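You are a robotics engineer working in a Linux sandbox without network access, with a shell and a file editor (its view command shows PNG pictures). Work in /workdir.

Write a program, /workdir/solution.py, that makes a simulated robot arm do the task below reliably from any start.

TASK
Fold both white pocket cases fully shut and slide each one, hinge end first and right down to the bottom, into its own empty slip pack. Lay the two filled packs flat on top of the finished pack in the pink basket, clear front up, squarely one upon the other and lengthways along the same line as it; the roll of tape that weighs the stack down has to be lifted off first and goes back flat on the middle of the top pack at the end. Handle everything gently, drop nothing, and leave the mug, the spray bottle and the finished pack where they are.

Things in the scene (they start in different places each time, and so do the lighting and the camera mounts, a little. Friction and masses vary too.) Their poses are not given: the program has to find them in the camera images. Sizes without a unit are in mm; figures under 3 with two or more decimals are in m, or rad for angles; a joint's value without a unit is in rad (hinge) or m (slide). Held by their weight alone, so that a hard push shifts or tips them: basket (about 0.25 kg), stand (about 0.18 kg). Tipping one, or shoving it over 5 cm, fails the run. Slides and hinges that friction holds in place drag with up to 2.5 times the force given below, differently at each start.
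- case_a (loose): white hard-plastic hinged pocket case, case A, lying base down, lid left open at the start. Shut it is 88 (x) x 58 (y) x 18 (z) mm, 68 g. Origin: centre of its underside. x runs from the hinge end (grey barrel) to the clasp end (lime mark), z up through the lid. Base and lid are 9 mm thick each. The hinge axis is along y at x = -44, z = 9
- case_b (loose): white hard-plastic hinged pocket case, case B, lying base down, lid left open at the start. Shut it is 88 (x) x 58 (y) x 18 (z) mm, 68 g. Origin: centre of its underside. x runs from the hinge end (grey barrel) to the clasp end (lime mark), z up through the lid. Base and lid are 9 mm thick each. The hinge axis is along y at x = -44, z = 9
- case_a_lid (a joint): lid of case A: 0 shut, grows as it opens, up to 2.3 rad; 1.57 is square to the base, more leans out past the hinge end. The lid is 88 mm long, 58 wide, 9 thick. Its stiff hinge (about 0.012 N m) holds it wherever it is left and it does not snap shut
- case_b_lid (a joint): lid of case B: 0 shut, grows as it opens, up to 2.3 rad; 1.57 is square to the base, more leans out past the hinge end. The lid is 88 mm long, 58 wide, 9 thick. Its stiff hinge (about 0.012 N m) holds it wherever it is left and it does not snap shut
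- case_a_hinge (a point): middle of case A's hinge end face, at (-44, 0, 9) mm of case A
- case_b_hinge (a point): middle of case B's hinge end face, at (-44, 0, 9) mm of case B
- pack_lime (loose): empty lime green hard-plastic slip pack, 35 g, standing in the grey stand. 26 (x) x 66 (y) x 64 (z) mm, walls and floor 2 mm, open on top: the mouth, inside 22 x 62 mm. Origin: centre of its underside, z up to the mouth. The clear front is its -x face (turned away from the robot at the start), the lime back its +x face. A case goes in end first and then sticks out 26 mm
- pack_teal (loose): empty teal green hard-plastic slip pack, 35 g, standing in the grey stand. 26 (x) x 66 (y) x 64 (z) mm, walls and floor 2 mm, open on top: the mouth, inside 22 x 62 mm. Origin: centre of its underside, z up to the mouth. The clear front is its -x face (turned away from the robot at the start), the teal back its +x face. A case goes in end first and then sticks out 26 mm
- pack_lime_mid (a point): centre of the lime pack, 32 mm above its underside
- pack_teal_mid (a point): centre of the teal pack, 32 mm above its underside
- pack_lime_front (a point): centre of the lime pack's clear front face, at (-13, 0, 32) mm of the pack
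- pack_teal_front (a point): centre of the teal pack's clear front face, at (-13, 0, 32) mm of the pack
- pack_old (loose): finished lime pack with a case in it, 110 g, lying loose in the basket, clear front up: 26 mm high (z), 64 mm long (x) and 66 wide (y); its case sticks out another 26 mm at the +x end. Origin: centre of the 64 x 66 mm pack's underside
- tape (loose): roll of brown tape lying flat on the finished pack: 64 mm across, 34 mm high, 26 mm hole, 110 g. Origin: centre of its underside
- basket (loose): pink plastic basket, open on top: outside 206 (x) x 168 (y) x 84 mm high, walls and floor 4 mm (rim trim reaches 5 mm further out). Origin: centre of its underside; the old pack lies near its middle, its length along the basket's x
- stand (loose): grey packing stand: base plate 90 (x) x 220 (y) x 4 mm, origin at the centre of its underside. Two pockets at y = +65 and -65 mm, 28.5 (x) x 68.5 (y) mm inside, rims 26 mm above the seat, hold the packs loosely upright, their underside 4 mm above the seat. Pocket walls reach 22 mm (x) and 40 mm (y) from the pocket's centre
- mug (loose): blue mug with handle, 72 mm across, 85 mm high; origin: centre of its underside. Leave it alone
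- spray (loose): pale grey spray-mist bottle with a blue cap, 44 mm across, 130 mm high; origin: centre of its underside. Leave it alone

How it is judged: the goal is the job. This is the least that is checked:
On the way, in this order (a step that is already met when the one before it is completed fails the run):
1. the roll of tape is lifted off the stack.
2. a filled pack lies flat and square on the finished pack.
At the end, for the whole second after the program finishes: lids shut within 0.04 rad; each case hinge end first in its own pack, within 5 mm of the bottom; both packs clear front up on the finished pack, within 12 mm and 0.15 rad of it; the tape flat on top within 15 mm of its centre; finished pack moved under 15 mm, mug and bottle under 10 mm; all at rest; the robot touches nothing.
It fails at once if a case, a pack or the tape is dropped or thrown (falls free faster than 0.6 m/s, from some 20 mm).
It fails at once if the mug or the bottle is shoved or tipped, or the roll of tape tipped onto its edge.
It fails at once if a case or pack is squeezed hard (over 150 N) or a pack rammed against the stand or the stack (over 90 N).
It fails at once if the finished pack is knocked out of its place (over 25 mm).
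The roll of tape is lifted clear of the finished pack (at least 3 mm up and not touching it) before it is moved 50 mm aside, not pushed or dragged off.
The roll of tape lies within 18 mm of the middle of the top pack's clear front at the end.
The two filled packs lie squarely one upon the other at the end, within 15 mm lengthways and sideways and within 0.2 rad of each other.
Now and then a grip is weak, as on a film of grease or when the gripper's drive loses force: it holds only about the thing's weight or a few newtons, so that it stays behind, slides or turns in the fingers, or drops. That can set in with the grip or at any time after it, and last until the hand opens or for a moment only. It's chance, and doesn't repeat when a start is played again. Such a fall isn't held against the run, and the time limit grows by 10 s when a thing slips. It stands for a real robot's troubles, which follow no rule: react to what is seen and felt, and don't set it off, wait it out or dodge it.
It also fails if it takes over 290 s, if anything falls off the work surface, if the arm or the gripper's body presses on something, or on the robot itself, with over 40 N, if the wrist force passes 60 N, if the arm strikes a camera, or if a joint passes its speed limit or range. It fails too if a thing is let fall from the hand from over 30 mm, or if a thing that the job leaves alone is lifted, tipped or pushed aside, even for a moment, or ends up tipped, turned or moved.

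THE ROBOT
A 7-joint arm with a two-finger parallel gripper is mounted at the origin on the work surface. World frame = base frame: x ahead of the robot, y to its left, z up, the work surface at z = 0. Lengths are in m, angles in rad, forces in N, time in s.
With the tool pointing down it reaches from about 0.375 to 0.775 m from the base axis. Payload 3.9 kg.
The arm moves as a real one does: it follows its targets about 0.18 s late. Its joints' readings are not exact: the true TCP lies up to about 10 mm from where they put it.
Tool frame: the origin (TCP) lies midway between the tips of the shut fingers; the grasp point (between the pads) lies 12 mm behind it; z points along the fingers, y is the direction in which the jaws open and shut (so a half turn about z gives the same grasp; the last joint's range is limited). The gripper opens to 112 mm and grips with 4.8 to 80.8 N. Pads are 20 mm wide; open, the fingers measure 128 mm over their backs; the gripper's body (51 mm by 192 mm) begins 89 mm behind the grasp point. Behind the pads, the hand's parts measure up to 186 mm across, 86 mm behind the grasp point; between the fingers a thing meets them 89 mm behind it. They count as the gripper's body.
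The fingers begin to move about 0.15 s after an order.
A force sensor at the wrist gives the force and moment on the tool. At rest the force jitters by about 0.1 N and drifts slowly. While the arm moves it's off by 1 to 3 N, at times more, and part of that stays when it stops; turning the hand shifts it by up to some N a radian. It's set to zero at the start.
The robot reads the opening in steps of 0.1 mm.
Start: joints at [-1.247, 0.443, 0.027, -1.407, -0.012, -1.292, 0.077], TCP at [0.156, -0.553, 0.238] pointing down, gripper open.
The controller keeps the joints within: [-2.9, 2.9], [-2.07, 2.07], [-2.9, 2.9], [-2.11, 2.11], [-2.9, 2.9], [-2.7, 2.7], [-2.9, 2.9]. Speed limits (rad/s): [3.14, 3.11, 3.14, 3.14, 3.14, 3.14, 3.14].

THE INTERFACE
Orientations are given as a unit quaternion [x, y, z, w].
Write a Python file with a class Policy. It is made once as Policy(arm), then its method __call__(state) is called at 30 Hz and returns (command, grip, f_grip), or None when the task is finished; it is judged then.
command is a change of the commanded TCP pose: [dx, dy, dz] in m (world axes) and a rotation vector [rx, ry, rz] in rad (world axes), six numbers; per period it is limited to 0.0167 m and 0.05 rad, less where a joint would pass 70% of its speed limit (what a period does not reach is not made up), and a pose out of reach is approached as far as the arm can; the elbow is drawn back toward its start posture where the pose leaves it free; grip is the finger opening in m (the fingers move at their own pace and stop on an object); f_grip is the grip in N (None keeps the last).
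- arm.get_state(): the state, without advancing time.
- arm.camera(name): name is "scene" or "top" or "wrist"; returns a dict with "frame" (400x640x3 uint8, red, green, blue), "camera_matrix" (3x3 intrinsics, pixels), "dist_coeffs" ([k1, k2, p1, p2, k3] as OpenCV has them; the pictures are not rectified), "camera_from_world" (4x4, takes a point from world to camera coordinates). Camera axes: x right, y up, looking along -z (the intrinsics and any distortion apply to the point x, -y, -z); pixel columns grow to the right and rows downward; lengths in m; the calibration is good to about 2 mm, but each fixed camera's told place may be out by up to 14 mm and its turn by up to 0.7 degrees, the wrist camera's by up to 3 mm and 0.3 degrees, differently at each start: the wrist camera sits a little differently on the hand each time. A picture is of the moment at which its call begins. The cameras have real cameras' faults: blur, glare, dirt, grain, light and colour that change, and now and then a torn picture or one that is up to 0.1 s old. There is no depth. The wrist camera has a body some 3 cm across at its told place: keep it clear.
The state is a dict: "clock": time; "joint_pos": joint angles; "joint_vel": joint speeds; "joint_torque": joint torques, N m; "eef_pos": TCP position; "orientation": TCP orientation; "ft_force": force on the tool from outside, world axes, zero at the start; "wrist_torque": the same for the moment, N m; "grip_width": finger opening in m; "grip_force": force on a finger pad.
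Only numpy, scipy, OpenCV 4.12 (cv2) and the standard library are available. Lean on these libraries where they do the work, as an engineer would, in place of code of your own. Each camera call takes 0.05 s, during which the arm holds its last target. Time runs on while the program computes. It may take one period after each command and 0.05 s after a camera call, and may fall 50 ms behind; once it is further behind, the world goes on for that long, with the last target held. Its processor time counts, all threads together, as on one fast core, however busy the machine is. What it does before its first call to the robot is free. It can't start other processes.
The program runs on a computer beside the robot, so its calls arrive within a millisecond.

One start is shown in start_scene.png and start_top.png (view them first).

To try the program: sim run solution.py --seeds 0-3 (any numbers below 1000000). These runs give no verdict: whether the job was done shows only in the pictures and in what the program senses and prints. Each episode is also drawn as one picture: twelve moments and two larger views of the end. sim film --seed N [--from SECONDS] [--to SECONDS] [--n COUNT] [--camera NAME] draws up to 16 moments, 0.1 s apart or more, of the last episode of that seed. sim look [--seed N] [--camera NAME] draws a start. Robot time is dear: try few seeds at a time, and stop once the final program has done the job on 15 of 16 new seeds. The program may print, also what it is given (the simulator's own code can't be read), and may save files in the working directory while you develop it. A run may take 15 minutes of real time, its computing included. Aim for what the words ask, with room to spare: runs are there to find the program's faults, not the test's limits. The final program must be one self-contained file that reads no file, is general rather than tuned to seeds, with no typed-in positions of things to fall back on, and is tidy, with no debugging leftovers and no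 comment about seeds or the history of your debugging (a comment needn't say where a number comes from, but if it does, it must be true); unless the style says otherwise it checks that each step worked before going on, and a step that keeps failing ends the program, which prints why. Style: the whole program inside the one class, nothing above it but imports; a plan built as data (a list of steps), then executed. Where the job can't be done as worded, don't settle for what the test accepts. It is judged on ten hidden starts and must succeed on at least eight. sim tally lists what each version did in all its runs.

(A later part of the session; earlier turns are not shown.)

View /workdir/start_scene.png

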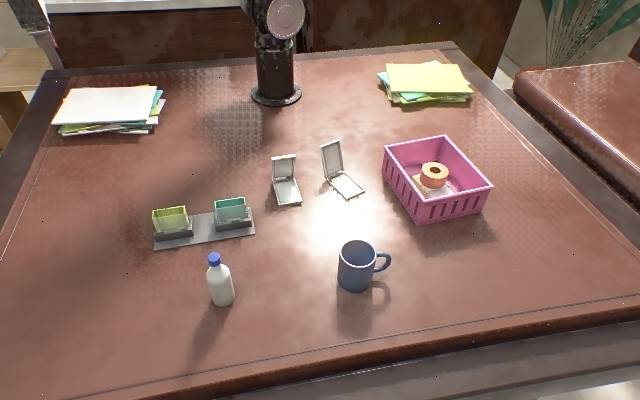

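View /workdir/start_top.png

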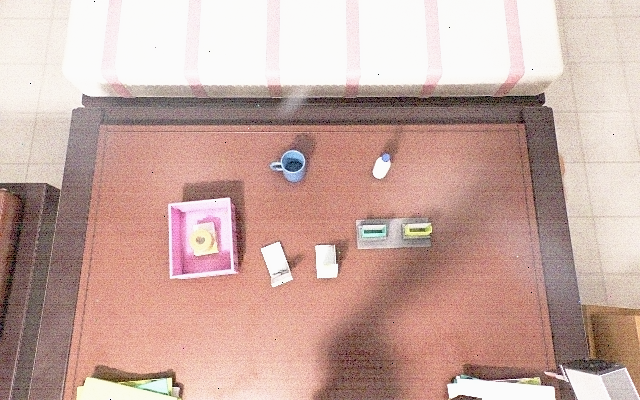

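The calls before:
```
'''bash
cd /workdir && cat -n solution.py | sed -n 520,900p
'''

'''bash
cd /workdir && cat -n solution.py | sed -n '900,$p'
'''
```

```text
   520	        thing = self.things[self.held.name]
   521	        moved = (self.measured_tool() @ self.held.grasp - thing.pose)[:3, 3]
   522	        return thing.pose[2, 0] > .98 and np.linalg.norm(moved[:2]) < .006 and moved[2] < .024
   523	
   524	    def set_aside(self):
   525	        """Put the held thing down at the nearest safe place, so that it can be gripped afresh."""
   526	        thing = self.things[self.held.name]
   527	        pose = self.measured_tool() @ self.held.grasp
   528	        if thing.kind == "open case":
   529	            yield from self.release()
   530	        elif self.still_seated():
   531	            yield from self.lower(self.target[2] - max((pose - thing.pose)[2, 3], 0), .001)
   532	            yield from self.release()
   533	        else:
   534	            place = min(self.held.refuges, key=lambda p: np.linalg.norm((p - pose)[:2, 3]))
   535	            aim = self.carrying_to(place)
   536	            if np.linalg.norm(np.delete(aim - self.target, 2)) > .02:
   537	                yield from self.travel(self.route(aim + (0, 0, .018, 0, 0))[-1])
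   538	            yield from self.set_down(place)
   539	
   540	    def measure_grasp(self, view):
   541	        """Measure how the held thing sits in the fingers; it can slide down and turn between the pads."""
   542	        thing = self.things[self.held.name]
   543	        pad = view.tool @ self.frame((0, 0, -.01))
   544	        from_pad = np.linalg.inv(pad) @ view.tool @ self.held.grasp
   545	
   546	        def fit(turns, slides, doubt, keep):
   547	            starts = [(self.frame((0, 0, -slide)) @ pad @ self.frame(pitch=turn) @ from_pad, thing.play)
   548	                      for turn in turns for slide in slides]
   549	            return self.fit(thing.kind, starts, [view], (doubt, .001, doubt, 0, 12 * doubt, .004, 0),
   550	                            axes=view.tool[:3, :3], reach=5, keep=keep)
   551	
   552	        found = fit([0], [0], .001, 1)
   553	        for turns, slides in ((np.linspace(-.1, .1, 5), (-.003, 0, .004)),
   554	                              (np.linspace(-1.6, 1.6, 33), (0, .007, .014, .021))):
   555	            if found.share < .72:
   556	                other = fit(turns, slides, .003, 3)
   557	                found = other if other.evidence > 1.15 * found.evidence + 7 else found
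   558	        if found.share > .45:
   559	            self.held.grasp = np.linalg.inv(view.tool) @ found.pose
   560	
   561	    def slip(self, before):
   562	        """How far any part of the held thing is from where an earlier grasp had it."""
   563	        thing = self.things[self.held.name]
   564	        now, then = (self.edges(self.parts(thing.kind, grasp, thing.play))[0] for grasp in (self.held.grasp, before))
   565	        return np.linalg.norm(now - then, axis=1).max()
   566	
   567	    # ------------------------------------------------------------------ motion
   568	
   569	    def steer(self):
   570	        """Trim the command: give way to contact, and in slow moves make up for joint friction."""
   571	        self.recent = [self.target.copy()] + self.recent[:-1]
   572	        moved = np.abs(self.recent[0] - self.recent[-1])
   573	        force = self.state["ft_force"] - self.force_at_rest
   574	        if moved[:3].max() > .014 or moved[3:].max() > .03:
   575	            self.trim *= .9
   576	        elif np.linalg.norm(force) > 4:
   577	            self.trim += 2e-5 * force
   578	        else:
   579	            self.trim += .07 * np.clip(np.mean(self.recent[3:9], 0)[:3] - self.state["eef_pos"], -.002, .002)
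   580	        self.trim = np.clip(self.trim, -.004, .004)
   581	
   582	    def tick(self, guard=BUMP):
   583	        """Let one period pass; stop if the hand runs into something or loses what it holds."""
   584	        yield True
   585	        force = self.state["ft_force"] - self.force_at_rest
   586	        if np.linalg.norm(force) > guard:
   587	            yield from self.back_off(force)
   588	            raise self.Setback(f"the hand met {np.linalg.norm(force):.0f} N")
   589	        behind = self.difference(self.tool(self.recent[5]), self.measured_tool())
   590	        if np.linalg.norm(behind[:3]) > .04 or np.linalg.norm(behind[3:]) > .15:
   591	            yield from self.halt()
   592	            raise self.Setback("the arm could not follow its path")
   593	        if self.held and self.state["grip_width"] < self.held.width - .004:
   594	            name, self.held = self.held.name, None
   595	            self.things[name].lost = np.array(self.state["eef_pos"][:2])
   596	            yield from self.halt()
   597	            raise self.Setback(f"{name} slipped out of the fingers")
   598	
   599	    def back_off(self, force):
   600	        self.target[:3] = self.state["eef_pos"] + .008 * force / np.linalg.norm(force)
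   601	        self.trim = np.zeros(3)
   602	        yield from self.halt()
   603	
   604	    def halt(self):
   605	        """Let the arm come to rest and carry on from wherever that is."""
   606	        for _ in range(15):
   607	            yield True
   608	        self.sent, self.trim = self.measured_tool(), np.zeros(3)
   609	        self.target = self.aim_of(self.sent)
   610	        self.recent = [self.target.copy()] * len(self.recent)
   611	
   612	    def follow(self, aims, speed=.3, rate=1.3, guard=BUMP):
   613	        """Run through the aims at a steady speed and turning rate, starting and stopping smoothly."""
   614	        aims = np.vstack([self.target, aims])
   615	        steps = np.diff(aims, axis=0)
   616	        care = .75 if self.held else 1.
   617	        periods = 30 / care * np.maximum(np.linalg.norm(steps[:, :3], axis=1) / speed,
   618	                                         np.linalg.norm(steps[:, 3:], axis=1) / rate)
   619	        times = np.r_[0, np.cumsum(periods)]
   620	        if times[-1] > .02:
   621	            window = np.hanning(int(np.clip(5 * np.sqrt(times[-1]) * max(speed, .15) / .3, 5, 16)) + 2)[1:-1]
   622	            ticks = np.arange(2 - len(window), times[-1] + len(window))
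   623	            for aim in np.transpose([np.convolve(np.interp(ticks, times, column), window / window.sum(), "valid")
   624	                                     for column in aims.T]):
   625	                self.target = aim.copy()
   626	                yield from self.tick(guard)
   627	
   628	    @staticmethod
   629	    def between(start, goal, bow=0., leaning=(0, 1)):
   630	        """Aims from start to goal round the base, drawn towards it by bow; the tilt changes during leaning."""
   631	        u = np.linspace(0, 1, 21)
   632	        (r0, a0), (r1, a1) = ((np.hypot(*p[:2]), np.arctan2(p[1], p[0])) for p in (start, goal))
   633	        r, a = r0 + (r1 - r0) * u - bow * np.sin(np.pi * u), a0 + (a1 - a0) * u
   634	        return np.c_[r * np.cos(a), r * np.sin(a), start[2:4] + np.outer(u, (goal - start)[2:4]),
   635	                     np.interp(u, leaning, (start[4], goal[4]))]
   636	
   637	    def glide(self, goal, speed=.2, guard=BUMP):
   638	        yield from self.follow(self.between(self.target, np.array(goal, float)), speed, guard=guard)
   639	
   640	    def route(self, goal):
   641	        """The lowest level way to above goal that is free and within reach."""
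   642	        for height in max(self.target[2], goal[2]) + np.arange(0, .2, .01):
   643	            start, end = (np.r_[p[:2], height, p[3:]] for p in (self.target, goal))
   644	            if np.linalg.norm(end - start) < .02:
   645	                return self.between(start, end)
   646	            leanings = ((0, 1), (0, .5), (.5, 1), (0, .25), (.75, 1)) if abs(end[4] - start[4]) > .3 else ((0, 1),)
   647	            spare = min(.02, self.spare_reach([start, end])) - .003
   648	            for bow in (0., .04, .08):
   649	                aims = max((self.between(start, end, bow, leaning) for leaning in leanings),
   650	                           key=lambda aims: min(self.spare_reach(aims), spare))
   651	                if self.spare_reach(aims) > min(spare, 0) and self.clearance(aims) > .012:
   652	                    return aims
   653	        raise self.Setback("there is no free way for the hand")
   654	
   655	    def travel(self, goal):
   656	        aims = self.route(goal)
   657	        yield from self.glide(aims[0])
   658	        yield from self.follow(aims)
   659	        yield from self.glide(goal, .15)
   660	
   661	    def settle(self, tolerance=.004):
   662	        """Wait until the arm stands still at its target, making up for any commands that it dropped."""
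   663	        trail = []
   664	        for count in range(1, 61):
   665	            yield from self.tick()
   666	            trail.append(np.array(self.state["eef_pos"]))
   667	            if len(trail) > 5 and np.linalg.norm(trail[-1] - trail[-4]) < .0005:
   668	                error = self.difference(self.tool(self.target), self.measured_tool())
   669	                shift, turn = np.linalg.norm(error[:3]), np.linalg.norm(error[3:])
   670	                if shift > .006 or turn > .012:
   671	                    self.sent, trail = self.measured_tool(), []
   672	                elif shift < tolerance or count > 45:
   673	                    break
   674	        else:
   675	            raise self.Setback("the arm does not come to rest at its target")
   676	        if np.linalg.norm(self.state["ft_force"] - self.force_at_rest) < 4:
   677	            self.force_at_rest = np.array(self.state["ft_force"])
   678	
   679	    def lower(self, expected, beyond=.006, force=TOUCH):
   680	        """Go straight down, slowing towards the expected height of contact; returns the height of contact, if any."""
   681	        bottom, speed, lag = expected - beyond, 0., 7
   682	        while lag:
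   683	            lag -= self.target[2] <= bottom
   684	            speed = min(speed + .006, np.clip(3 * (self.target[2] - expected - .0015), .006, .035))
   685	            self.target[2] = max(bottom, self.target[2] - speed / 30)
   686	            yield from self.tick(2 * self.BUMP)
   687	            if self.state["ft_force"][2] - self.force_at_rest[2] > force:
   688	                height = self.state["eef_pos"][2]
   689	                self.target[2], self.trim[2] = height + .001, .001
   690	                for _ in range(4):
   691	                    yield from self.tick(2 * self.BUMP)
   692	                return height
   693	
   694	    def wait_for_fingers(self):
   695	        """Wait until the fingers have reached their opening or have stopped on something."""
   696	        widths = []
   697	        while abs(self.state["grip_width"] - self.opening) > .002 and len(widths) < 60:
   698	            yield from self.tick(1.5 * self.BUMP)
   699	            widths.append(self.state["grip_width"])
   700	            if len(widths) > 9 and abs(widths[-1] - widths[-3]) < .0002:
   701	                break
   702	
   703	    # ------------------------------------------------------------ free places
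   704	
   705	    def spare_reach(self, aims):
   706	        """How far the wrist stays within its reach, at worst."""
   707	        wrists = np.array([self.apply(self.tool(aim), (0, 0, -self.HAND_LENGTH)) for aim in aims])
   708	        reach = np.linalg.norm(wrists - self.SHOULDER, axis=1)
   709	        return min(reach.min() - self.WRIST_REACH[0], self.WRIST_REACH[1] - reach.max())
   710	
   711	    def usable(self, aim, ignore, margin):
   712	        """Whether the arm can take an aim with the last joint in range and the hand clear of things."""
   713	        wound = aim[3] - np.arctan2(aim[1], aim[0])
   714	        in_range = 1.3 < wound < 2.3 if aim[4] < -.6 else abs(wound) < 2.4 and aim[4] < 1
   715	        return in_range and self.spare_reach([aim]) > 0 and self.clearance([aim], ignore) > margin
   716	
   717	    def surroundings(self, *ignore):
   718	        return [part for name, thing in self.things.items()
   719	                if name not in ignore and thing.lost is None and not (self.held and name == self.held.name)
   720	                for part in self.parts(thing.kind, thing.pose, thing.play)]
   721	
   722	    def hand_points(self):
   723	        """Points on the hand and on what it holds, in the tool frame."""
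   724	        opening = self.held.width if self.held else self.opening
   725	        points = self.edges(self.parts("hand outline", np.eye(4), round(opening, 3)))[0][::3]
   726	        if self.held:
   727	            thing = self.things[self.held.name]
   728	            points = np.vstack([points, self.edges(self.parts(thing.kind, self.held.grasp, thing.play))[0][::3]])
   729	        return points
   730	
   731	    def clearance(self, aims, ignore=None):
   732	        """Least distance of the hand and its load, at any of the aims, from the table and the things on it."""
   733	        local = self.hand_points()
   734	        points = np.vstack([self.apply(self.tool(aim), local) for aim in aims])
   735	        return min(points[:, 2].min() - self.floor + .002, self.distance(points, self.surroundings(ignore)))
   736	
   737	    @staticmethod
   738	    def distance(points, parts):
   739	        points, least = points[points[:, 2] < .2], np.inf
   740	        for style, pose, size in parts:
   741	            if style in ("box", "block") and len(points):
   742	                outside = np.maximum(np.abs((points - pose[:3, 3]) @ pose[:3, :3]) - np.array(size) / 2, 0)
   743	                least = min(least, np.einsum("ij,ij->i", outside, outside).min())
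   744	        return np.sqrt(least)
   745	
   746	    def choose_bench(self):
   747	        """A free place near the stand with room for the leaning hand; its x is the way the hand points."""
   748	        hand, others = self.hand_points(), self.surroundings()
   749	        load = self.edges(self.parts("filled pack", self.frame((.04, 0, .013), np.pi)))[0][::5]
   750	        leaning = self.apply(self.tool([.02, 0, .012, 0, self.BENCH_TILT]), hand)
   751	        points = np.vstack([load, leaning, self.apply(self.tool([.04, 0, .004, np.pi, 0]), hand)])
   752	        places = [self.frame((r * np.cos(a), r * np.sin(a), self.floor), a + self.BENCH_HEADING)
   753	                  for r in (.49, .52, .55) for a in np.arange(-1, 1.01, .04)]
   754	        for place in sorted(places, key=lambda p: np.linalg.norm((p - self.things["stand"].pose)[:2, 3])):
   755	            if self.distance(self.apply(place, points), others) > .035:
   756	                return place
   757	        raise self.Setback("there is no free place to regrip things")
   758	
   759	    def choose_parking(self):
   760	        """A free place for the tape, near the basket and out of the way of the cases and the bench."""
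   761	        (x, y), (dx, dy) = self.WORK_AREA
   762	        busy = np.array([self.things[name].pose[:2, 3] for name in self.cases] + [self.bench[:2, 3]])
   763	        spots = itertools.product(np.arange(x - dx, x + dx, .02), np.arange(y - dy, y + dy, .02))
   764	        others = self.surroundings("tape")
   765	        for spot in sorted(spots, key=lambda p: np.linalg.norm(p - self.things["basket"].pose[:2, 3])):
   766	            if (self.spare_reach([[*spot, self.floor, 0, 0]]) > .02 and np.linalg.norm(busy - spot, axis=1).min() > .22
   767	                    and self.distance(np.array([[*spot, .03]]), others) > .085):
   768	                return self.frame((*spot, self.floor + .017), self.yaw_of(self.things["basket"].pose))
   769	        raise self.Setback("there is no free place for the tape")
   770	
   771	    # ---------------------------------------------------------- finding things
   772	
   773	    @staticmethod
   774	    def new_thing(kind, pose, play=0., **rating):
   775	        """lost is where to search for a thing that went astray; fallen marks one that was found that way."""
   776	        return Record(kind=kind, pose=pose, play=play, lost=None, fallen=False, face_down=False, **rating)
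   777	
   778	    def sweep(self):
   779	        """Views of the whole work area, high above everything on it."""
   780	        (x, y), (_, half) = self.WORK_AREA
   781	        views = []
   782	        yield from self.glide(self.target + (0, 0, max(.21 - self.target[2], 0), 0, 0))
   783	        for side in np.linspace(-.55, .55, 4) * (1 if self.target[1] < y else -1):
   784	            yield from self.travel(np.array([x, y + side * half, .21, 0, 0]))
   785	            yield from self.settle()
   786	            views.append(self.look())
   787	        return views
   788	
   789	    def calibrate(self, views):
   790	        """Find how the wrist camera really sits on the hand from where it sees the fingers."""
   791	        shifts = []
   792	        for view in views:
   793	            starts = [(view.tool @ self.frame((x, y, 0)), view.width)
   794	                      for x, y in itertools.product((-.0025, 0, .0025), repeat=2)]
   795	            found = self.fit("fingers", starts, [view], (.002, .002, .002, 0, 0, 0, 0), reach=4)
   796	            shifts.append((np.linalg.inv(view.tool) @ found.pose)[:3, 3])
   797	        self.mount = self.mount + np.median(shifts, 0)
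   798	        for view in views:
   799	            self.mount_view(view)
   800	
   801	    def find_things(self, views):
   802	        def find(name, kind, outline, height, area=self.WORK_AREA, origin=0., plays=(0.,), turns=(0,), alone=True):
   803	            starts = []
   804	            for x, y, yaw in self.scan(views, outline, self.floor + height, *area):
   805	                if not alone or all(np.linalg.norm(t.pose[:2, 3] - (x, y)) > room[t.kind]
   806	                                    for t in self.things.values() if t.kind in room):
   807	                    starts.append([(self.frame((x, y, self.floor + origin), yaw + turn), play)
   808	                                   for turn in turns for play in plays])
   809	            doubt = (.01, .01, .01 * (kind == "stand"), 0, 0, .1 * (kind != "tape"), .3 * (len(plays) > 1))
   810	            fits = [self.fit(kind, s, views, doubt, self.surroundings()) for s in starts[:2]]
   811	            found = max(fits, key=lambda f: f.evidence, default=None)
   812	            if not found or found.share < .3:
   813	                raise self.Setback(f"the {name} is not to be seen")
   814	            self.things[name] = found
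   815	            return found.pose
   816	
   817	        room = {"stand": .12, "basket": .13, "open case": .06}
   818	        stand = find("stand", "stand", [("loop", (.09, .22, 0))], .004)
   819	        self.floor = stand[2, 3]
   820	        basket = find("basket", "basket", [("loop", (.216, .178, 0))], .082)
   821	        find("tape", "tape", [("ring", (.064, .064, 0)), ("ring", (.026, .026, 0))], .064,
   822	             (basket[:2, 3], (.06, .06)), origin=.047, alone=False)
   823	        self.things["tape"].pose[:3, :3] = basket[:3, :3]
   824	        others = self.surroundings()
   825	        self.things["finished pack"] = self.fit(
   826	            "filled pack", [(basket @ self.frame((x, y, .017), yaw), 0.) for yaw in (0, np.pi)
   827	                            for x, y in itertools.product(np.arange(-.018, .02, .006), repeat=2)],
   828	            [min(views, key=lambda v: abs(v.eye[1] - basket[1, 3]))], (.01, .01, 0, 0, 0, .1, 0), others, keep=5)
   829	        for name, y in (("left pack", .065), ("right pack", -.065)):
   830	            self.things[name] = self.fit("pack", [(stand @ self.frame((0, y, .004), np.pi), 0.)], views,
   831	                                         (.002, .002, 0, 0, 0, .03, 0), others, reach=4)
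   832	        for name in ("case A", "case B"):
   833	            find(name, "open case", [("loop", (.088, .058, 0))], .009,
   834	                 plays=np.arange(.9, 2.35, .1), turns=(0, np.pi))
   835	        self.cases = sorted(("case A", "case B"), key=lambda c: np.linalg.norm((self.things[c].pose - stand)[:2, 3]))
   836	        self.packs = ["right pack", "left pack"]
   837	
   838	    def find_bystanders(self, views):
   839	        """The mug and the bottle's cap are the blue patches on which both fixed cameras agree."""
   840	        for kind, height, areas in (("mug", .06, (.0015, .02)), ("bottle", .12, (.0002, .0015))):
   841	            plane = np.array([[.003, 0, .2], [0, .003, -.6], [0, 0, height], [0, 0, 1]])
   842	            patches = []
   843	            for view in views:
   844	                red, green, blue = cv2.split(cv2.GaussianBlur(cv2.warpPerspective(
   845	                    view.image, view.projection @ plane, (250, 400), flags=cv2.WARP_INVERSE_MAP), (0, 0), 1) + 10.)
   846	                mask = (blue > 1.18 * red) & (blue > 1.05 * green)
   847	                _, _, stats, centres = cv2.connectedComponentsWithStats(mask.astype(np.uint8))
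   848	                patches.append([plane[:2] @ (*c, 1) for c, s in zip(centres[1:], stats[1:])
   849	                                if areas[0] < s[cv2.CC_STAT_AREA] * .003 ** 2 < areas[1]])
   850	            pairs = [(np.linalg.norm(a - b), *(a + b) / 2) for a, b in itertools.product(*patches)
   851	                     if self.distance(np.array([[*(a + b) / 2, .01]]), self.surroundings()) > .02]
   852	            if pairs and min(pairs)[0] < .06:
   853	                self.things[kind] = self.new_thing(kind, self.frame((*min(pairs)[1:], self.floor)))
   854	
   855	    def locate(self, name, plays=None):
   856	        """Bring a thing's pose up to date from just above it; search for it if it is not there."""
   857	        thing = self.things[name]
   858	        if thing.lost is None and (yield from self.look_closely(name, plays)):
   859	            return
   860	        yield from self.search(name)
   861	        if self.is_flat(thing.pose):
   862	            yield from self.look_closely(name)
   863	
   864	    def look_closely(self, name, plays=None):
   865	        thing = self.things[name]
   866	        if not self.is_flat(thing.pose):
   867	            return False
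   868	        top = self.edges(self.parts(thing.kind, thing.pose, thing.play))[0][:, 2].max()
   869	        play = {"open case": .2, "filled pack": .003}.get(thing.kind, 0)
   870	        above = self.frame((*thing.pose[:2, 3], top), self.overhead(thing.pose[:3, 3], self.yaw_of(thing.pose))[3])
   871	        self.opening = .088
   872	        views = []
   873	        for shift in ((-.012, 0, .035), (-.012, .05, .07), (-.012, -.05, .07)):
   874	            yield from self.travel(self.overhead(self.apply(above, shift), self.yaw_of(above)))
   875	            yield from self.settle()
   876	            yield from self.wait_for_fingers()
   877	            views.append(self.look())
   878	            if self.refit(name, views, (.01, .01, 0, 0, 0, .1 * (thing.kind != "tape"), play), plays):
   879	                if thing.kind == "filled pack":
   880	                    middle, band, case = (self.colour(views[-1], thing.pose, point) for point in
   881	                                          ((0, 0, .013), (-.027, 0, .013), (.045, 0, .008)))
   882	                    thing.face_down = np.linalg.norm(middle - case) > 2 * np.linalg.norm(middle - band) + .03
   883	                return True
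   884	        return False
   885	
   886	    def around(self, pose, step, plays=(0.,)):
   887	        """Starts for a fit: a pose and its neighbours on the table."""
   888	        return [(self.frame((x, y, 0)) @ pose, play)
   889	                for x, y in itertools.product((-step, 0, step), repeat=2) for play in plays]
   890	
   891	    def refit(self, name, views, doubt, plays=None):
   892	        """Fit a thing near where it is thought to be; tells whether it is there."""
   893	        thing = self.things[name]
   894	        starts = self.around(thing.pose, .006, [thing.play] if plays is None else plays)
   895	        found = self.fit(thing.kind, starts, views, doubt, self.surroundings(name))
   896	        if found.share > .5:
   897	            thing.pose, thing.play = found.pose, found.play
   898	        return found.share > .5
   899	
   900	    def refit_empty_pack(self, name, view):
```

```text
   900	    def refit_empty_pack(self, name, view):
   901	        """Measure the pack under the held case; the stand, being larger, gives the better height."""
   902	        stand, pack = self.things["stand"], self.things[name]
   903	        load = self.parts("case", view.tool @ self.held.grasp)
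   904	        base = self.fit("stand", self.around(stand.pose, .003), [view], (.004, .004, .002, 0, 0, .02, 0),
   905	                        self.surroundings("stand") + load, reach=5, keep=2)
   906	        if base.share > .4:
   907	            for other in self.packs:
   908	                self.things[other].pose = base.pose @ np.linalg.inv(stand.pose) @ self.things[other].pose
   909	            stand.pose, pack.pose[2, 3] = base.pose, base.pose[2, 3] + .004
   910	        found = self.fit("pack", self.around(pack.pose, .0015), [view], (.002, .002, .0003, 0, 0, .03, 0),
   911	                         self.surroundings(name) + load, reach=3)
   912	        if found.share < .35:
   913	            raise self.Setback(f"the {name} is not to be seen in the stand")
   914	        pack.pose = found.pose
   915	
   916	    def search(self, name):
   917	        """Find a thing that went astray: first round where it was lost, then over the whole work area."""
   918	        thing = self.things[name]
   919	        spot = thing.lost = thing.pose[:2, 3] if thing.lost is None else thing.lost
   920	        bearing, radius = np.arctan2(spot[1], spot[0]), np.clip(np.linalg.norm(spot) - .01, .44, .7)
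   921	        views, self.opening = [], .112
   922	        for side in (-.06, .06):
   923	            yield from self.travel(self.overhead(self.apply(self.frame(yaw=bearing), (radius, side, .18)), bearing))
   924	            yield from self.settle()
   925	            views.append(self.look())
   926	        found = self.recognise(name, views, spot, (.13, .15))
   927	        if not found:
   928	            views = yield from self.sweep()
   929	            found = self.recognise(name, views, *self.WORK_AREA)
   930	        if not found:
   931	            raise self.Setback(f"{name} is nowhere to be seen")
   932	        thing.kind, thing.pose, thing.play, thing.lost, thing.fallen = found.kind, found.pose, found.play, None, True
   933	
   934	    def recognise(self, name, views, centre, span):
   935	        """The best fit of a thing, flat, leaning or on end, that is not inside one of the other things."""
   936	        thing, others = self.things[name], self.surroundings(name)
   937	        kind = "case" if thing.kind == "open case" else thing.kind
   938	        outline, half, end = {"case": ([("loop", (.088, .058, 0))], .009, (.018, .058, .088)),
   939	                              "filled pack": ([("loop", (.09, .064, 0))], .013, (.018, .058, .09)),
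   940	                              "tape": ([("ring", (.064, .064, 0)), ("ring", (.026, .026, 0))], .017, None)}[kind]
   941	        top = self.things[self.stacked[-1] if self.stacked else "finished pack"].pose
   942	        levels = [self.floor, top[2, 3] + .013]
   943	
   944	        def resting(pose, level, play=0.):
   945	            low = self.edges(self.parts(kind, pose, play))[0][:, 2].min()
   946	            return self.frame((0, 0, level - low)) @ pose, play
   947	
   948	        groups = [(kind, self.around(thing.pose, .006))] if thing.kind == kind else []
   949	        for height in (0., .015, levels[1] - self.floor):
   950	            for x, y, yaw in self.scan(views, outline, self.floor + height + 2 * half, centre, span)[:4]:
   951	                level = levels[int(height > .02 and np.linalg.norm(top[:2, 3] - (x, y)) < .04)]
   952	                spots = [self.frame((x, y, 0), yaw + turn) for turn in (0, np.pi)]
   953	                leans = [self.frame(yaw=-a) @ self.frame(pitch=p) @ self.frame(yaw=a) if kind != "tape"
   954	                         else self.frame(yaw=a, pitch=p) for p in ((.25, .5, .75) if height else ())
   955	                         for a in np.arange(0, 6.2, np.pi / (4 if kind == "tape" else 2))]
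   956	                plays = np.arange(0, .041, .008) if kind == "filled pack" else [0.]
   957	                starts = [resting(spot @ self.frame((shift - .013 * (kind == "filled pack"), 0, 0)), level, play)
   958	                          for spot in spots for play in plays for shift in {0, -play}]
   959	                groups += [(kind, starts), (kind, [resting(spot @ lean, level) for spot in spots for lean in leans])]
   960	                if kind == "case" and not height:
   961	                    groups.append(("open case", [(self.frame((0, 0, level)) @ spot, angle)
   962	                                                 for spot in spots for angle in np.arange(.2, 2.35, .15)]))
   963	        for x, y, yaw in self.scan(views, [("loop", (*end[:2], 0))], self.floor + end[2], centre, span)[:3] if end else ():
   964	            away = np.pi * (np.cos(yaw - np.arctan2(y, x)) > 0)
   965	            groups.append((kind, [resting(self.frame((x, y, 0), yaw + away, -np.pi / 2), self.floor)]))
   966	        doubt = {kind: (.01, .01, .006, .1, .1, .1, .004 * (kind == "filled pack")),
   967	                 "open case": (.01, .01, .002, 0, 0, .1, .1)}
   968	        fits = [self.fit(k, starts, views, doubt[k], others, keep=1 + (len(starts) > 12))
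   969	                for k, starts in groups if starts]
   970	        core = np.array(list(itertools.product((-.018, 0, .018), (-.018, 0, .018), (0,))))
   971	        fits = [f for f in fits if f.share > .55 and f.evidence > 15 and (f.kind != "open case" or f.play > .15)
   972	                and self.distance(self.apply(f.pose, core), others) > 0
   973	                or f.share > .55 and np.linalg.norm((f.pose - thing.pose)[:3, 3]) < .008]
   974	        found = max(fits, key=lambda f: f.evidence, default=None)
   975	        if found and found.pose[2, 2] > np.cos(.12):
   976	            low = found.pose[2, 3] - half * (found.kind != "open case")
   977	            level = min(*levels, self.floor + .004, key=lambda z: abs(z - low))
   978	            if abs(level - low) < .006:
   979	                found.pose = self.frame(found.pose[:3, 3] + (0, 0, level - low), self.yaw_of(found.pose))
   980	        return found
   981	
   982	    # ------------------------------------------------------------------ vision
   983	
   984	    def look(self, camera="wrist"):
   985	        shots = [self.arm.camera(camera)]
   986	        state = self.arm.get_state()
   987	        shots += [self.arm.camera(camera) for _ in range(2)]
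   988	        self.state = self.arm.get_state()
   989	        return self.make_view(shots, state if camera == "wrist" else None)
   990	
   991	    def make_view(self, shots, state):
   992	        """Median of three pictures (against grain and tears), rectified, with its edge strengths."""
   993	        a, b, c = (shot["frame"] for shot in shots)
   994	        matrix = np.array(shots[1]["camera_matrix"], float)
   995	        image = cv2.undistort(np.maximum(np.minimum(a, b), np.minimum(np.maximum(a, b), c)),
   996	                              matrix, np.array(shots[1]["dist_coeffs"], float))
   997	        tensor = self.gradients(image)
   998	        grain = float(np.sqrt(np.median(tensor[::4, ::4, 0] + tensor[::4, ::4, 2])))
   999	        view = Record(image=image, tensor=tensor, faint=max(1.5, 2.5 * grain), matrix=matrix, tool=None, hand=[],
  1000	                      told=np.diag([1., -1, -1, 1]) @ shots[1]["camera_from_world"])
  1001	        if state is not None:
  1002	            view.tool, view.width = self.measured_tool(state), state["grip_width"]
  1003	            view.hand = self.parts("hand", view.tool, view.width)
  1004	        return self.mount_view(view)
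  1005	
  1006	    def mount_view(self, view):
  1007	        """Set a view's projection, corrected for how the wrist camera really sits."""
  1008	        from_world = view.told if view.tool is None else view.told @ self.frame(view.tool[:3, :3] @ self.mount)
  1009	        view.projection, view.eye = view.matrix @ from_world[:3], np.linalg.inv(from_world)[:3, 3]
  1010	        return view
  1011	
  1012	    @staticmethod
  1013	    def gradients(image):
  1014	        """Colour structure tensor (xx, xy, yy) per pixel."""
  1015	        smooth = cv2.GaussianBlur(image.astype(np.float32), (0, 0), .6)
  1016	        gx, gy = (cv2.Scharr(smooth, -1, *d, scale=1 / 32) for d in ((1, 0), (0, 1)))
  1017	        mean = np.full((1, 3), 1 / 3, np.float32)
  1018	        return cv2.merge([cv2.transform(a * b, mean) for a, b in ((gx, gx), (gx, gy), (gy, gy))])
  1019	
  1020	    @staticmethod
  1021	    def across(tensor, nx, ny):
  1022	        """Strength of an edge that has the normal (nx, ny)."""
  1023	        return np.sqrt(np.maximum((tensor[..., 0] - tensor[..., 2]) * (nx * nx - ny * ny)
  1024	                                  + 4 * tensor[..., 1] * nx * ny, 0))
  1025	
  1026	    def colour(self, view, pose, point):
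  1027	        """Shares of red, green and blue at a point of a thing."""
  1028	        pixel = self.project(view, self.apply(pose, point))
  1029	        pixel = np.clip(pixel, 0, np.array(view.image.shape[1::-1]) - 1)
  1030	        rgb = np.median(cv2.getRectSubPix(view.image, (5, 5), tuple(pixel)), (0, 1)) + 5.
  1031	        return rgb / rgb.sum()
  1032	
  1033	    @staticmethod
  1034	    def project(view, points):
  1035	        uvw = points @ view.projection[:, :3].T + view.projection[:, 3]
  1036	        return uvw[..., :2] / np.maximum(uvw[..., 2:], 1e-3)
  1037	
  1038	    def visible(self, view, points, parts):
  1039	        """Which points are in the picture with no solid part in front of them."""
  1040	        pixels = self.project(view, points)
  1041	        seen = ((pixels > 8) & (pixels < np.array(view.image.shape[1::-1]) - 8)).all(1)
  1042	        solids = [(pose, size) for style, pose, size in parts if style in ("box", "block")]
  1043	        if solids:
  1044	            poses = np.array([pose for pose, _ in solids])
  1045	            half = np.array([size for _, size in solids])[:, None] / 2 - .0002
  1046	            start = (view.eye - poses[:, None, :3, 3]) @ poses[:, :3, :3]
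  1047	            ray = (points[seen] - view.eye) @ poses[:, :3, :3] + 1e-12
  1048	            a, b = (-half - start) / ray, (half - start) / ray
  1049	            enter, leave = np.minimum(a, b).max(2), np.maximum(a, b).min(2)
  1050	            seen[seen] = ~((enter < leave) & (enter < 1) & (leave > 0)).any(0)
  1051	        return seen
  1052	
  1053	    def match(self, view, points, directions, reach):
  1054	        """For each model point: its normal in the picture, how far along it an edge lies, and that edge's weight."""
  1055	        pixels = self.project(view, points)
  1056	        along = self.project(view, points + .001 * directions) - pixels
  1057	        normals = along[:, ::-1] * (1, -1) / (np.linalg.norm(along, axis=1)[:, None] + 1e-9)
  1058	        steps = np.arange(-reach - 1, reach + 1.1, .5)
  1059	        grid = (pixels[:, None] + steps[:, None] * normals[:, None]).astype(np.float32)
  1060	        profile = self.across(cv2.remap(view.tensor, grid, None, cv2.INTER_LINEAR), normals[:, :1], normals[:, 1:])
  1061	        left, mid, right = profile[:, :-4], profile[:, 2:-2], profile[:, 4:]
  1062	        peak = (mid >= profile[:, 1:-3]) & (mid > profile[:, 3:-1]) & (mid > view.faint)
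  1063	        offsets = steps[2:-2] + np.clip((right - left) / np.maximum(4 * mid - 2 * left - 2 * right, 1e-6), -.6, .6)
  1064	        pick = np.arange(len(points)), (peak * np.sqrt(mid) * np.exp(-(offsets / (reach + .5)) ** 2)).argmax(1)
  1065	        return normals, offsets[pick], peak[pick] * mid[pick] / (mid[pick] + 3 * view.faint)
  1066	
  1067	    def fit(self, kind, starts, views, doubt, others=(), axes=np.eye(3), reach=6, keep=3):
  1068	        """Fit a thing's edges to the views, from the most promising of the (pose, play) starts.
  1069	
  1070	        doubt holds the standard deviations of shift (3) and turn (3) along axes, and of the play.
  1071	        The result tells the share of the visible edges that was found, and the evidence they add up to.
  1072	        """
  1073	        doubt = np.array(doubt, float)
  1074	        free = np.flatnonzero(doubt)
  1075	
  1076	        def moved(start, x):
  1077	            pose = start[0].copy()
  1078	            pose[:3, :3] = cv2.Rodrigues(axes @ x[3:6])[0] @ pose[:3, :3]
  1079	            pose[:3, 3] += axes @ x[:3]
  1080	            return pose, start[1] + x[6]
  1081	
  1082	        def model(place):
  1083	            parts = self.parts(kind, *place)
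  1084	            points, directions = self.edges(parts)
  1085	            masks = [(v, self.visible(v, points, [*parts, *others, *(v.hand if kind != "fingers" else ())]))
  1086	                     for v in views]
  1087	            return points, directions, [(v, mask) for v, mask in masks if mask.sum() > 8]
  1088	
  1089	        def rate(place, slack):
  1090	            points, directions, masks = model(place)
  1091	            matches = [self.match(v, points[m], directions[m], slack)[1:] for v, m in masks]
  1092	            offsets, weights = np.hstack([np.zeros((2, 10)), *map(np.array, matches)])
  1093	            return self.new_thing(kind, *place, share=np.mean(weights > 0),
  1094	                                  evidence=np.sum(weights * np.exp(-(offsets / slack) ** 2 / 2) - .15))
  1095	
  1096	        def refine(start):
  1097	            x = np.zeros(7)
  1098	            for slack in (reach, reach, (reach + 3) / 2, 3, 2, 2, 1.5):
  1099	                if slack >= 3:
  1100	                    masks = model(moved(start, x))[2]
  1101	                points, directions = self.edges(self.parts(kind, *moved(start, x)))
  1102	                nudged = np.array([self.edges(self.parts(kind, *moved(start, x + 1e-4 * np.eye(7)[k])))[0]
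  1103	                                   for k in free])
  1104	                hessian, pull = np.diag(doubt[free] ** -2), -x[free] / doubt[free] ** 2
  1105	                for view, mask in masks:
  1106	                    normals, offsets, weights = self.match(view, points[mask], directions[mask], slack)
  1107	                    slopes = ((self.project(view, nudged[:, mask]) - self.project(view, points[mask]))
  1108	                              * normals).sum(2) / 1e-4
  1109	                    weights = weights / (1 + (2 * offsets / slack) ** 2) / 2
  1110	                    hessian, pull = hessian + (slopes * weights) @ slopes.T, pull + slopes @ (weights * offsets)
  1111	                x[free] += np.linalg.solve(hessian, pull)
  1112	            return rate(moved(start, x), 1)
  1113	
  1114	        if len(starts) > keep:
  1115	            starts = sorted(starts, key=lambda start: -rate(start, reach / 2).evidence)[:keep]
  1116	        return max(map(refine, starts), key=lambda found: found.evidence)
  1117	
  1118	    def scan(self, views, outline, height, centre, span, yaws=np.radians(np.arange(-90, 90, 5))):
  1119	        """The likeliest places (x, y, yaw) of a level outline at a known height, in a window of the table."""
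  1120	        cell, bins = .002, 12
  1121	        points, directions = self.edges([(style, np.eye(4), size) for style, size in outline])
  1122	        pad = int(np.linalg.norm(points, axis=1).max() / cell) + 2
  1123	        w, h = (2 * np.array(span) / cell).astype(int)
  1124	        corner = np.array(centre) - span - pad * cell
  1125	        plane = np.array([[cell, 0, corner[0]], [0, cell, corner[1]], [0, 0, height], [0, 0, 1]])
  1126	        maps, cover = np.zeros((bins, h + 2 * pad, w + 2 * pad), np.float32), .3
  1127	        for view in views:
  1128	            clear = np.zeros(view.image.shape[:2], np.float32)
  1129	            clear[8:self.HAND_ROW, 8:-8] = 1
  1130	            clear, image = (cv2.warpPerspective(picture, view.projection @ plane, maps.shape[:0:-1],
  1131	                                                flags=cv2.INTER_LINEAR | cv2.WARP_INVERSE_MAP)
  1132	                            for picture in (clear, cv2.GaussianBlur(view.image, (0, 0), .7)))
  1133	            tensor, cover = self.gradients(image), cover + clear
  1134	            for k in range(bins):
  1135	                edge = self.across(tensor, -float(np.sin(k * np.pi / bins)), float(np.cos(k * np.pi / bins))) ** 2
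  1136	                maps[k] += clear * cv2.dilate(edge / (edge + 16 * view.faint ** 2), np.ones((3, 3)))
  1137	        maps = (maps - .5 * maps.mean(0)) / cover
  1138	        best, best_yaw = np.zeros((h, w), np.float32), np.zeros((h, w))
  1139	        for yaw in yaws:
  1140	            spots = np.rint(self.apply(self.frame(yaw=yaw), points)[:, :2] / cell).astype(int) + pad
  1141	            slopes = np.rint((np.arctan2(directions[:, 1], directions[:, 0]) + yaw) * bins / np.pi).astype(int)
  1142	            total = sum(maps[k % bins, j:j + h, i:i + w] for (i, j), k in zip(spots, slopes))
  1143	            best_yaw[total > best], best = yaw, np.maximum(best, total)
  1144	        rows, cols = np.nonzero((best == cv2.dilate(best, np.ones((11, 11)))) & (best > 0))
  1145	        return [(*(corner + cell * (np.array([cols[k], rows[k]]) + pad)), best_yaw[rows[k], cols[k]])
  1146	                for k in np.argsort(-best[rows, cols])[:20]]
  1147	
  1148	    # ---------------------------------------------------------------- geometry
  1149	
  1150	    def parts(self, kind, pose, play=0.):
  1151	        """A thing as a list of (style, pose of the part's centre, size); the figures here are in mm.
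  1152	
  1153	        A "box" has edges and is solid, a "block" is only solid, "loop", "ring" and "line" are bare edges.
  1154	        play is a lid's angle, how far a case is short of its pack's bottom, or the fingers' opening.
  1155	        """
  1156	        def part(style, centre, size, base=pose, yaw=0.):
  1157	            return style, base @ self.frame(np.array(centre) / 1000, yaw), tuple(v / 1000 for v in size)
  1158	
  1159	        match kind:
  1160	            case "open case":
  1161	                hinge = pose @ self.frame((-.044, 0, .009), pitch=-play)
  1162	                return [part("box", (0, 0, 4.5), (88, 58, 9)), part("loop", (0, 0, 9), (82, 52, 0)),
  1163	                        part("box", (44, 0, 4.5), (88, 58, 9), hinge)]
  1164	            case "case":
  1165	                return [part("box", (0, 0, 0), (88, 58, 18))]
  1166	            case "pack":
  1167	                return [part("box", (0, 0, 32), (26, 66, 64)), part("loop", (0, 0, 64), (22, 62, 0))]
  1168	            case "filled pack":
  1169	                return [part("box", (0, 0, 0), (64, 66, 26)), part("box", (14 + 1000 * play, 0, -1), (88, 58, 18))]
  1170	            case "tape":
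  1171	                return [part("ring", (0, 0, z), (d, d, 0)) for z, d in ((17, 64), (17, 26), (-17, 64))] + [
  1172	                    part("block", (0, 0, 0), (58, 24, 34), yaw=k * np.pi / 4) for k in range(4)]
  1173	            case "stand":
  1174	                return [part("box", (0, 0, 2), (90, 220, 4))] + [part("box", (0, y, 15), (44, 80, 22))
  1175	                                                                 for y in (-65, 65)]
  1176	            case "basket":
  1177	                return [part("loop", (0, 0, 82), (216, 178, 0))] + [
  1178	                    part("block", (s * x, s * y, 42), size) for s in (-1, 1)
  1179	                    for x, y, size in ((102, 0, (6, 168, 84)), (0, 83, (206, 6, 84)))]
  1180	            case "mug":
  1181	                return [part("block", (0, 0, 43), (100, 100, 86))]
  1182	            case "bottle":
  1183	                return [part("block", (0, 0, 65), (70, 70, 130))]
  1184	            case "hand" | "hand outline":
  1185	                style = "block" if kind == "hand" else "box"
  1186	                fingers = [part(style, (0, s * (500 * play + y), z), size) for s in (-1, 1)
  1187	                           for y, z, size in ((4.5, -29, (20, 9, 58)), (11, -75, (27, 14, 52)))]
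  1188	                if kind == "hand":
  1189	                    return fingers + [part(style, (0, 0, -140), (47, 192, 78))]
  1190	                return fingers + [part(style, (0, 0, -149), (51, 192, 102)), part(style, (80, 15, -192), (34, 34, 34))]
  1191	            case "fingers":
  1192	                ends = np.array([np.array(edge) * (1, s, 1) + (0, s * 500 * play, 0)
  1193	                                 for s in (-1, 1) for edge in self.FINGER_EDGES])
  1194	                return [part("line", (a + b) / 2, np.round(b - a, 3)) for a, b in ends]
  1195	
  1196	    @staticmethod
  1197	    @functools.cache
  1198	    def outline(style, size):
  1199	        """Points along a part's edges, and the edges' directions there, in the part's frame."""
  1200	        half = np.array(size) / 2
  1201	        if style == "ring":
  1202	            a = np.linspace(0, 2 * np.pi, int(half[0] * 1600), endpoint=False)
  1203	            return half[0] * np.c_[np.cos(a), np.sin(a), 0 * a], np.c_[-np.sin(a), np.cos(a), 0 * a]
  1204	        if style == "line":
  1205	            return np.linspace(-half, half, 8), np.tile(half / np.linalg.norm(half), (8, 1))
  1206	        points, directions = [], []
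  1207	        for axis in np.flatnonzero(half) if style != "block" else ():
  1208	            spans = [sorted({-h, h}) for h in half]
  1209	            spans[axis] = .94 * half[axis] * np.linspace(-1, 1, 2 * int(np.clip(size[axis] / .004, 1, 30)) + 1)[1::2]
  1210	            points += itertools.product(*spans)
  1211	            directions += [np.eye(3)[axis]] * (len(points) - len(directions))
  1212	        return np.reshape(points, (-1, 3)), np.reshape(directions, (-1, 3))
  1213	
  1214	    def edges(self, parts):
  1215	        lines = [(pose, *self.outline(style, size)) for style, pose, size in parts]
  1216	        return (np.vstack([self.apply(pose, points) for pose, points, _ in lines]),
  1217	                np.vstack([directions @ pose[:3, :3].T for pose, _, directions in lines]))
  1218	
  1219	    @staticmethod
  1220	    def frame(xyz=(0, 0, 0), yaw=0., pitch=0.):
  1221	        """4x4 pose: turned by pitch about y, then by yaw about z."""
  1222	        c, s, cp, sp = np.cos(yaw), np.sin(yaw), np.cos(pitch), np.sin(pitch)
  1223	        return np.array([[c * cp, -s, c * sp, xyz[0]], [s * cp, c, s * sp, xyz[1]], [-sp, 0, cp, xyz[2]], [0, 0, 0, 1]])
  1224	
  1225	    @staticmethod
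  1226	    def apply(pose, points):
  1227	        return np.asarray(points, float) @ pose[:3, :3].T + pose[:3, 3]
  1228	
  1229	    @staticmethod
  1230	    def yaw_of(pose):
  1231	        return np.arctan2(-pose[0, 1], pose[1, 1])
  1232	
  1233	    @staticmethod
  1234	    def difference(a, b):
  1235	        """The shift and the rotation vector that take pose b to pose a."""
  1236	        return np.r_[(a - b)[:3, 3], Rotation.from_matrix(a[:3, :3] @ b[:3, :3].T).as_rotvec()]
  1237	
  1238	    def tool(self, aim):
  1239	        return self.frame(aim[:3], aim[3], aim[4]) * (1, -1, -1, 1)
  1240	
  1241	    def measured_tool(self, state=None):
  1242	        state = state or self.state
  1243	        pose = self.frame(state["eef_pos"])
  1244	        pose[:3, :3] = Rotation.from_quat(state["orientation"]).as_matrix()
  1245	        return pose
  1246	
  1247	    @staticmethod
  1248	    def aim_at(point, yaw, tilt):
  1249	        """An aim whose yaw is wound to within half a turn of the arm's bearing, as the last joint needs."""
  1250	        bearing = np.arctan2(point[1], point[0])
  1251	        return np.array([*point, bearing + (yaw - bearing + np.pi) % (2 * np.pi) - np.pi, tilt])
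  1252	
  1253	    def overhead(self, point, yaw):
  1254	        """An upright aim at yaw or its opposite, whichever winds the last joint less."""
  1255	        return self.aim_at(point, yaw + np.pi * (np.cos(yaw - np.arctan2(point[1], point[0])) < 0), 0)
  1256	
  1257	    def advanced(self, aim, distance):
  1258	        """An aim moved along the fingers."""
  1259	        return aim + np.r_[distance * self.tool(aim)[:3, 2], 0, 0]
  1260	
  1261	    @staticmethod
  1262	    def is_flat(pose):
  1263	        return bool(pose[2, 2] > .998)
  1264	
  1265	    def aim_of(self, tool):
  1266	        yaw = self.yaw_of(-tool)
  1267	        return self.aim_at(tool[:3, 3], yaw, np.arctan2(-tool[:2, 2] @ (np.cos(yaw), np.sin(yaw)), -tool[2, 2]))
```

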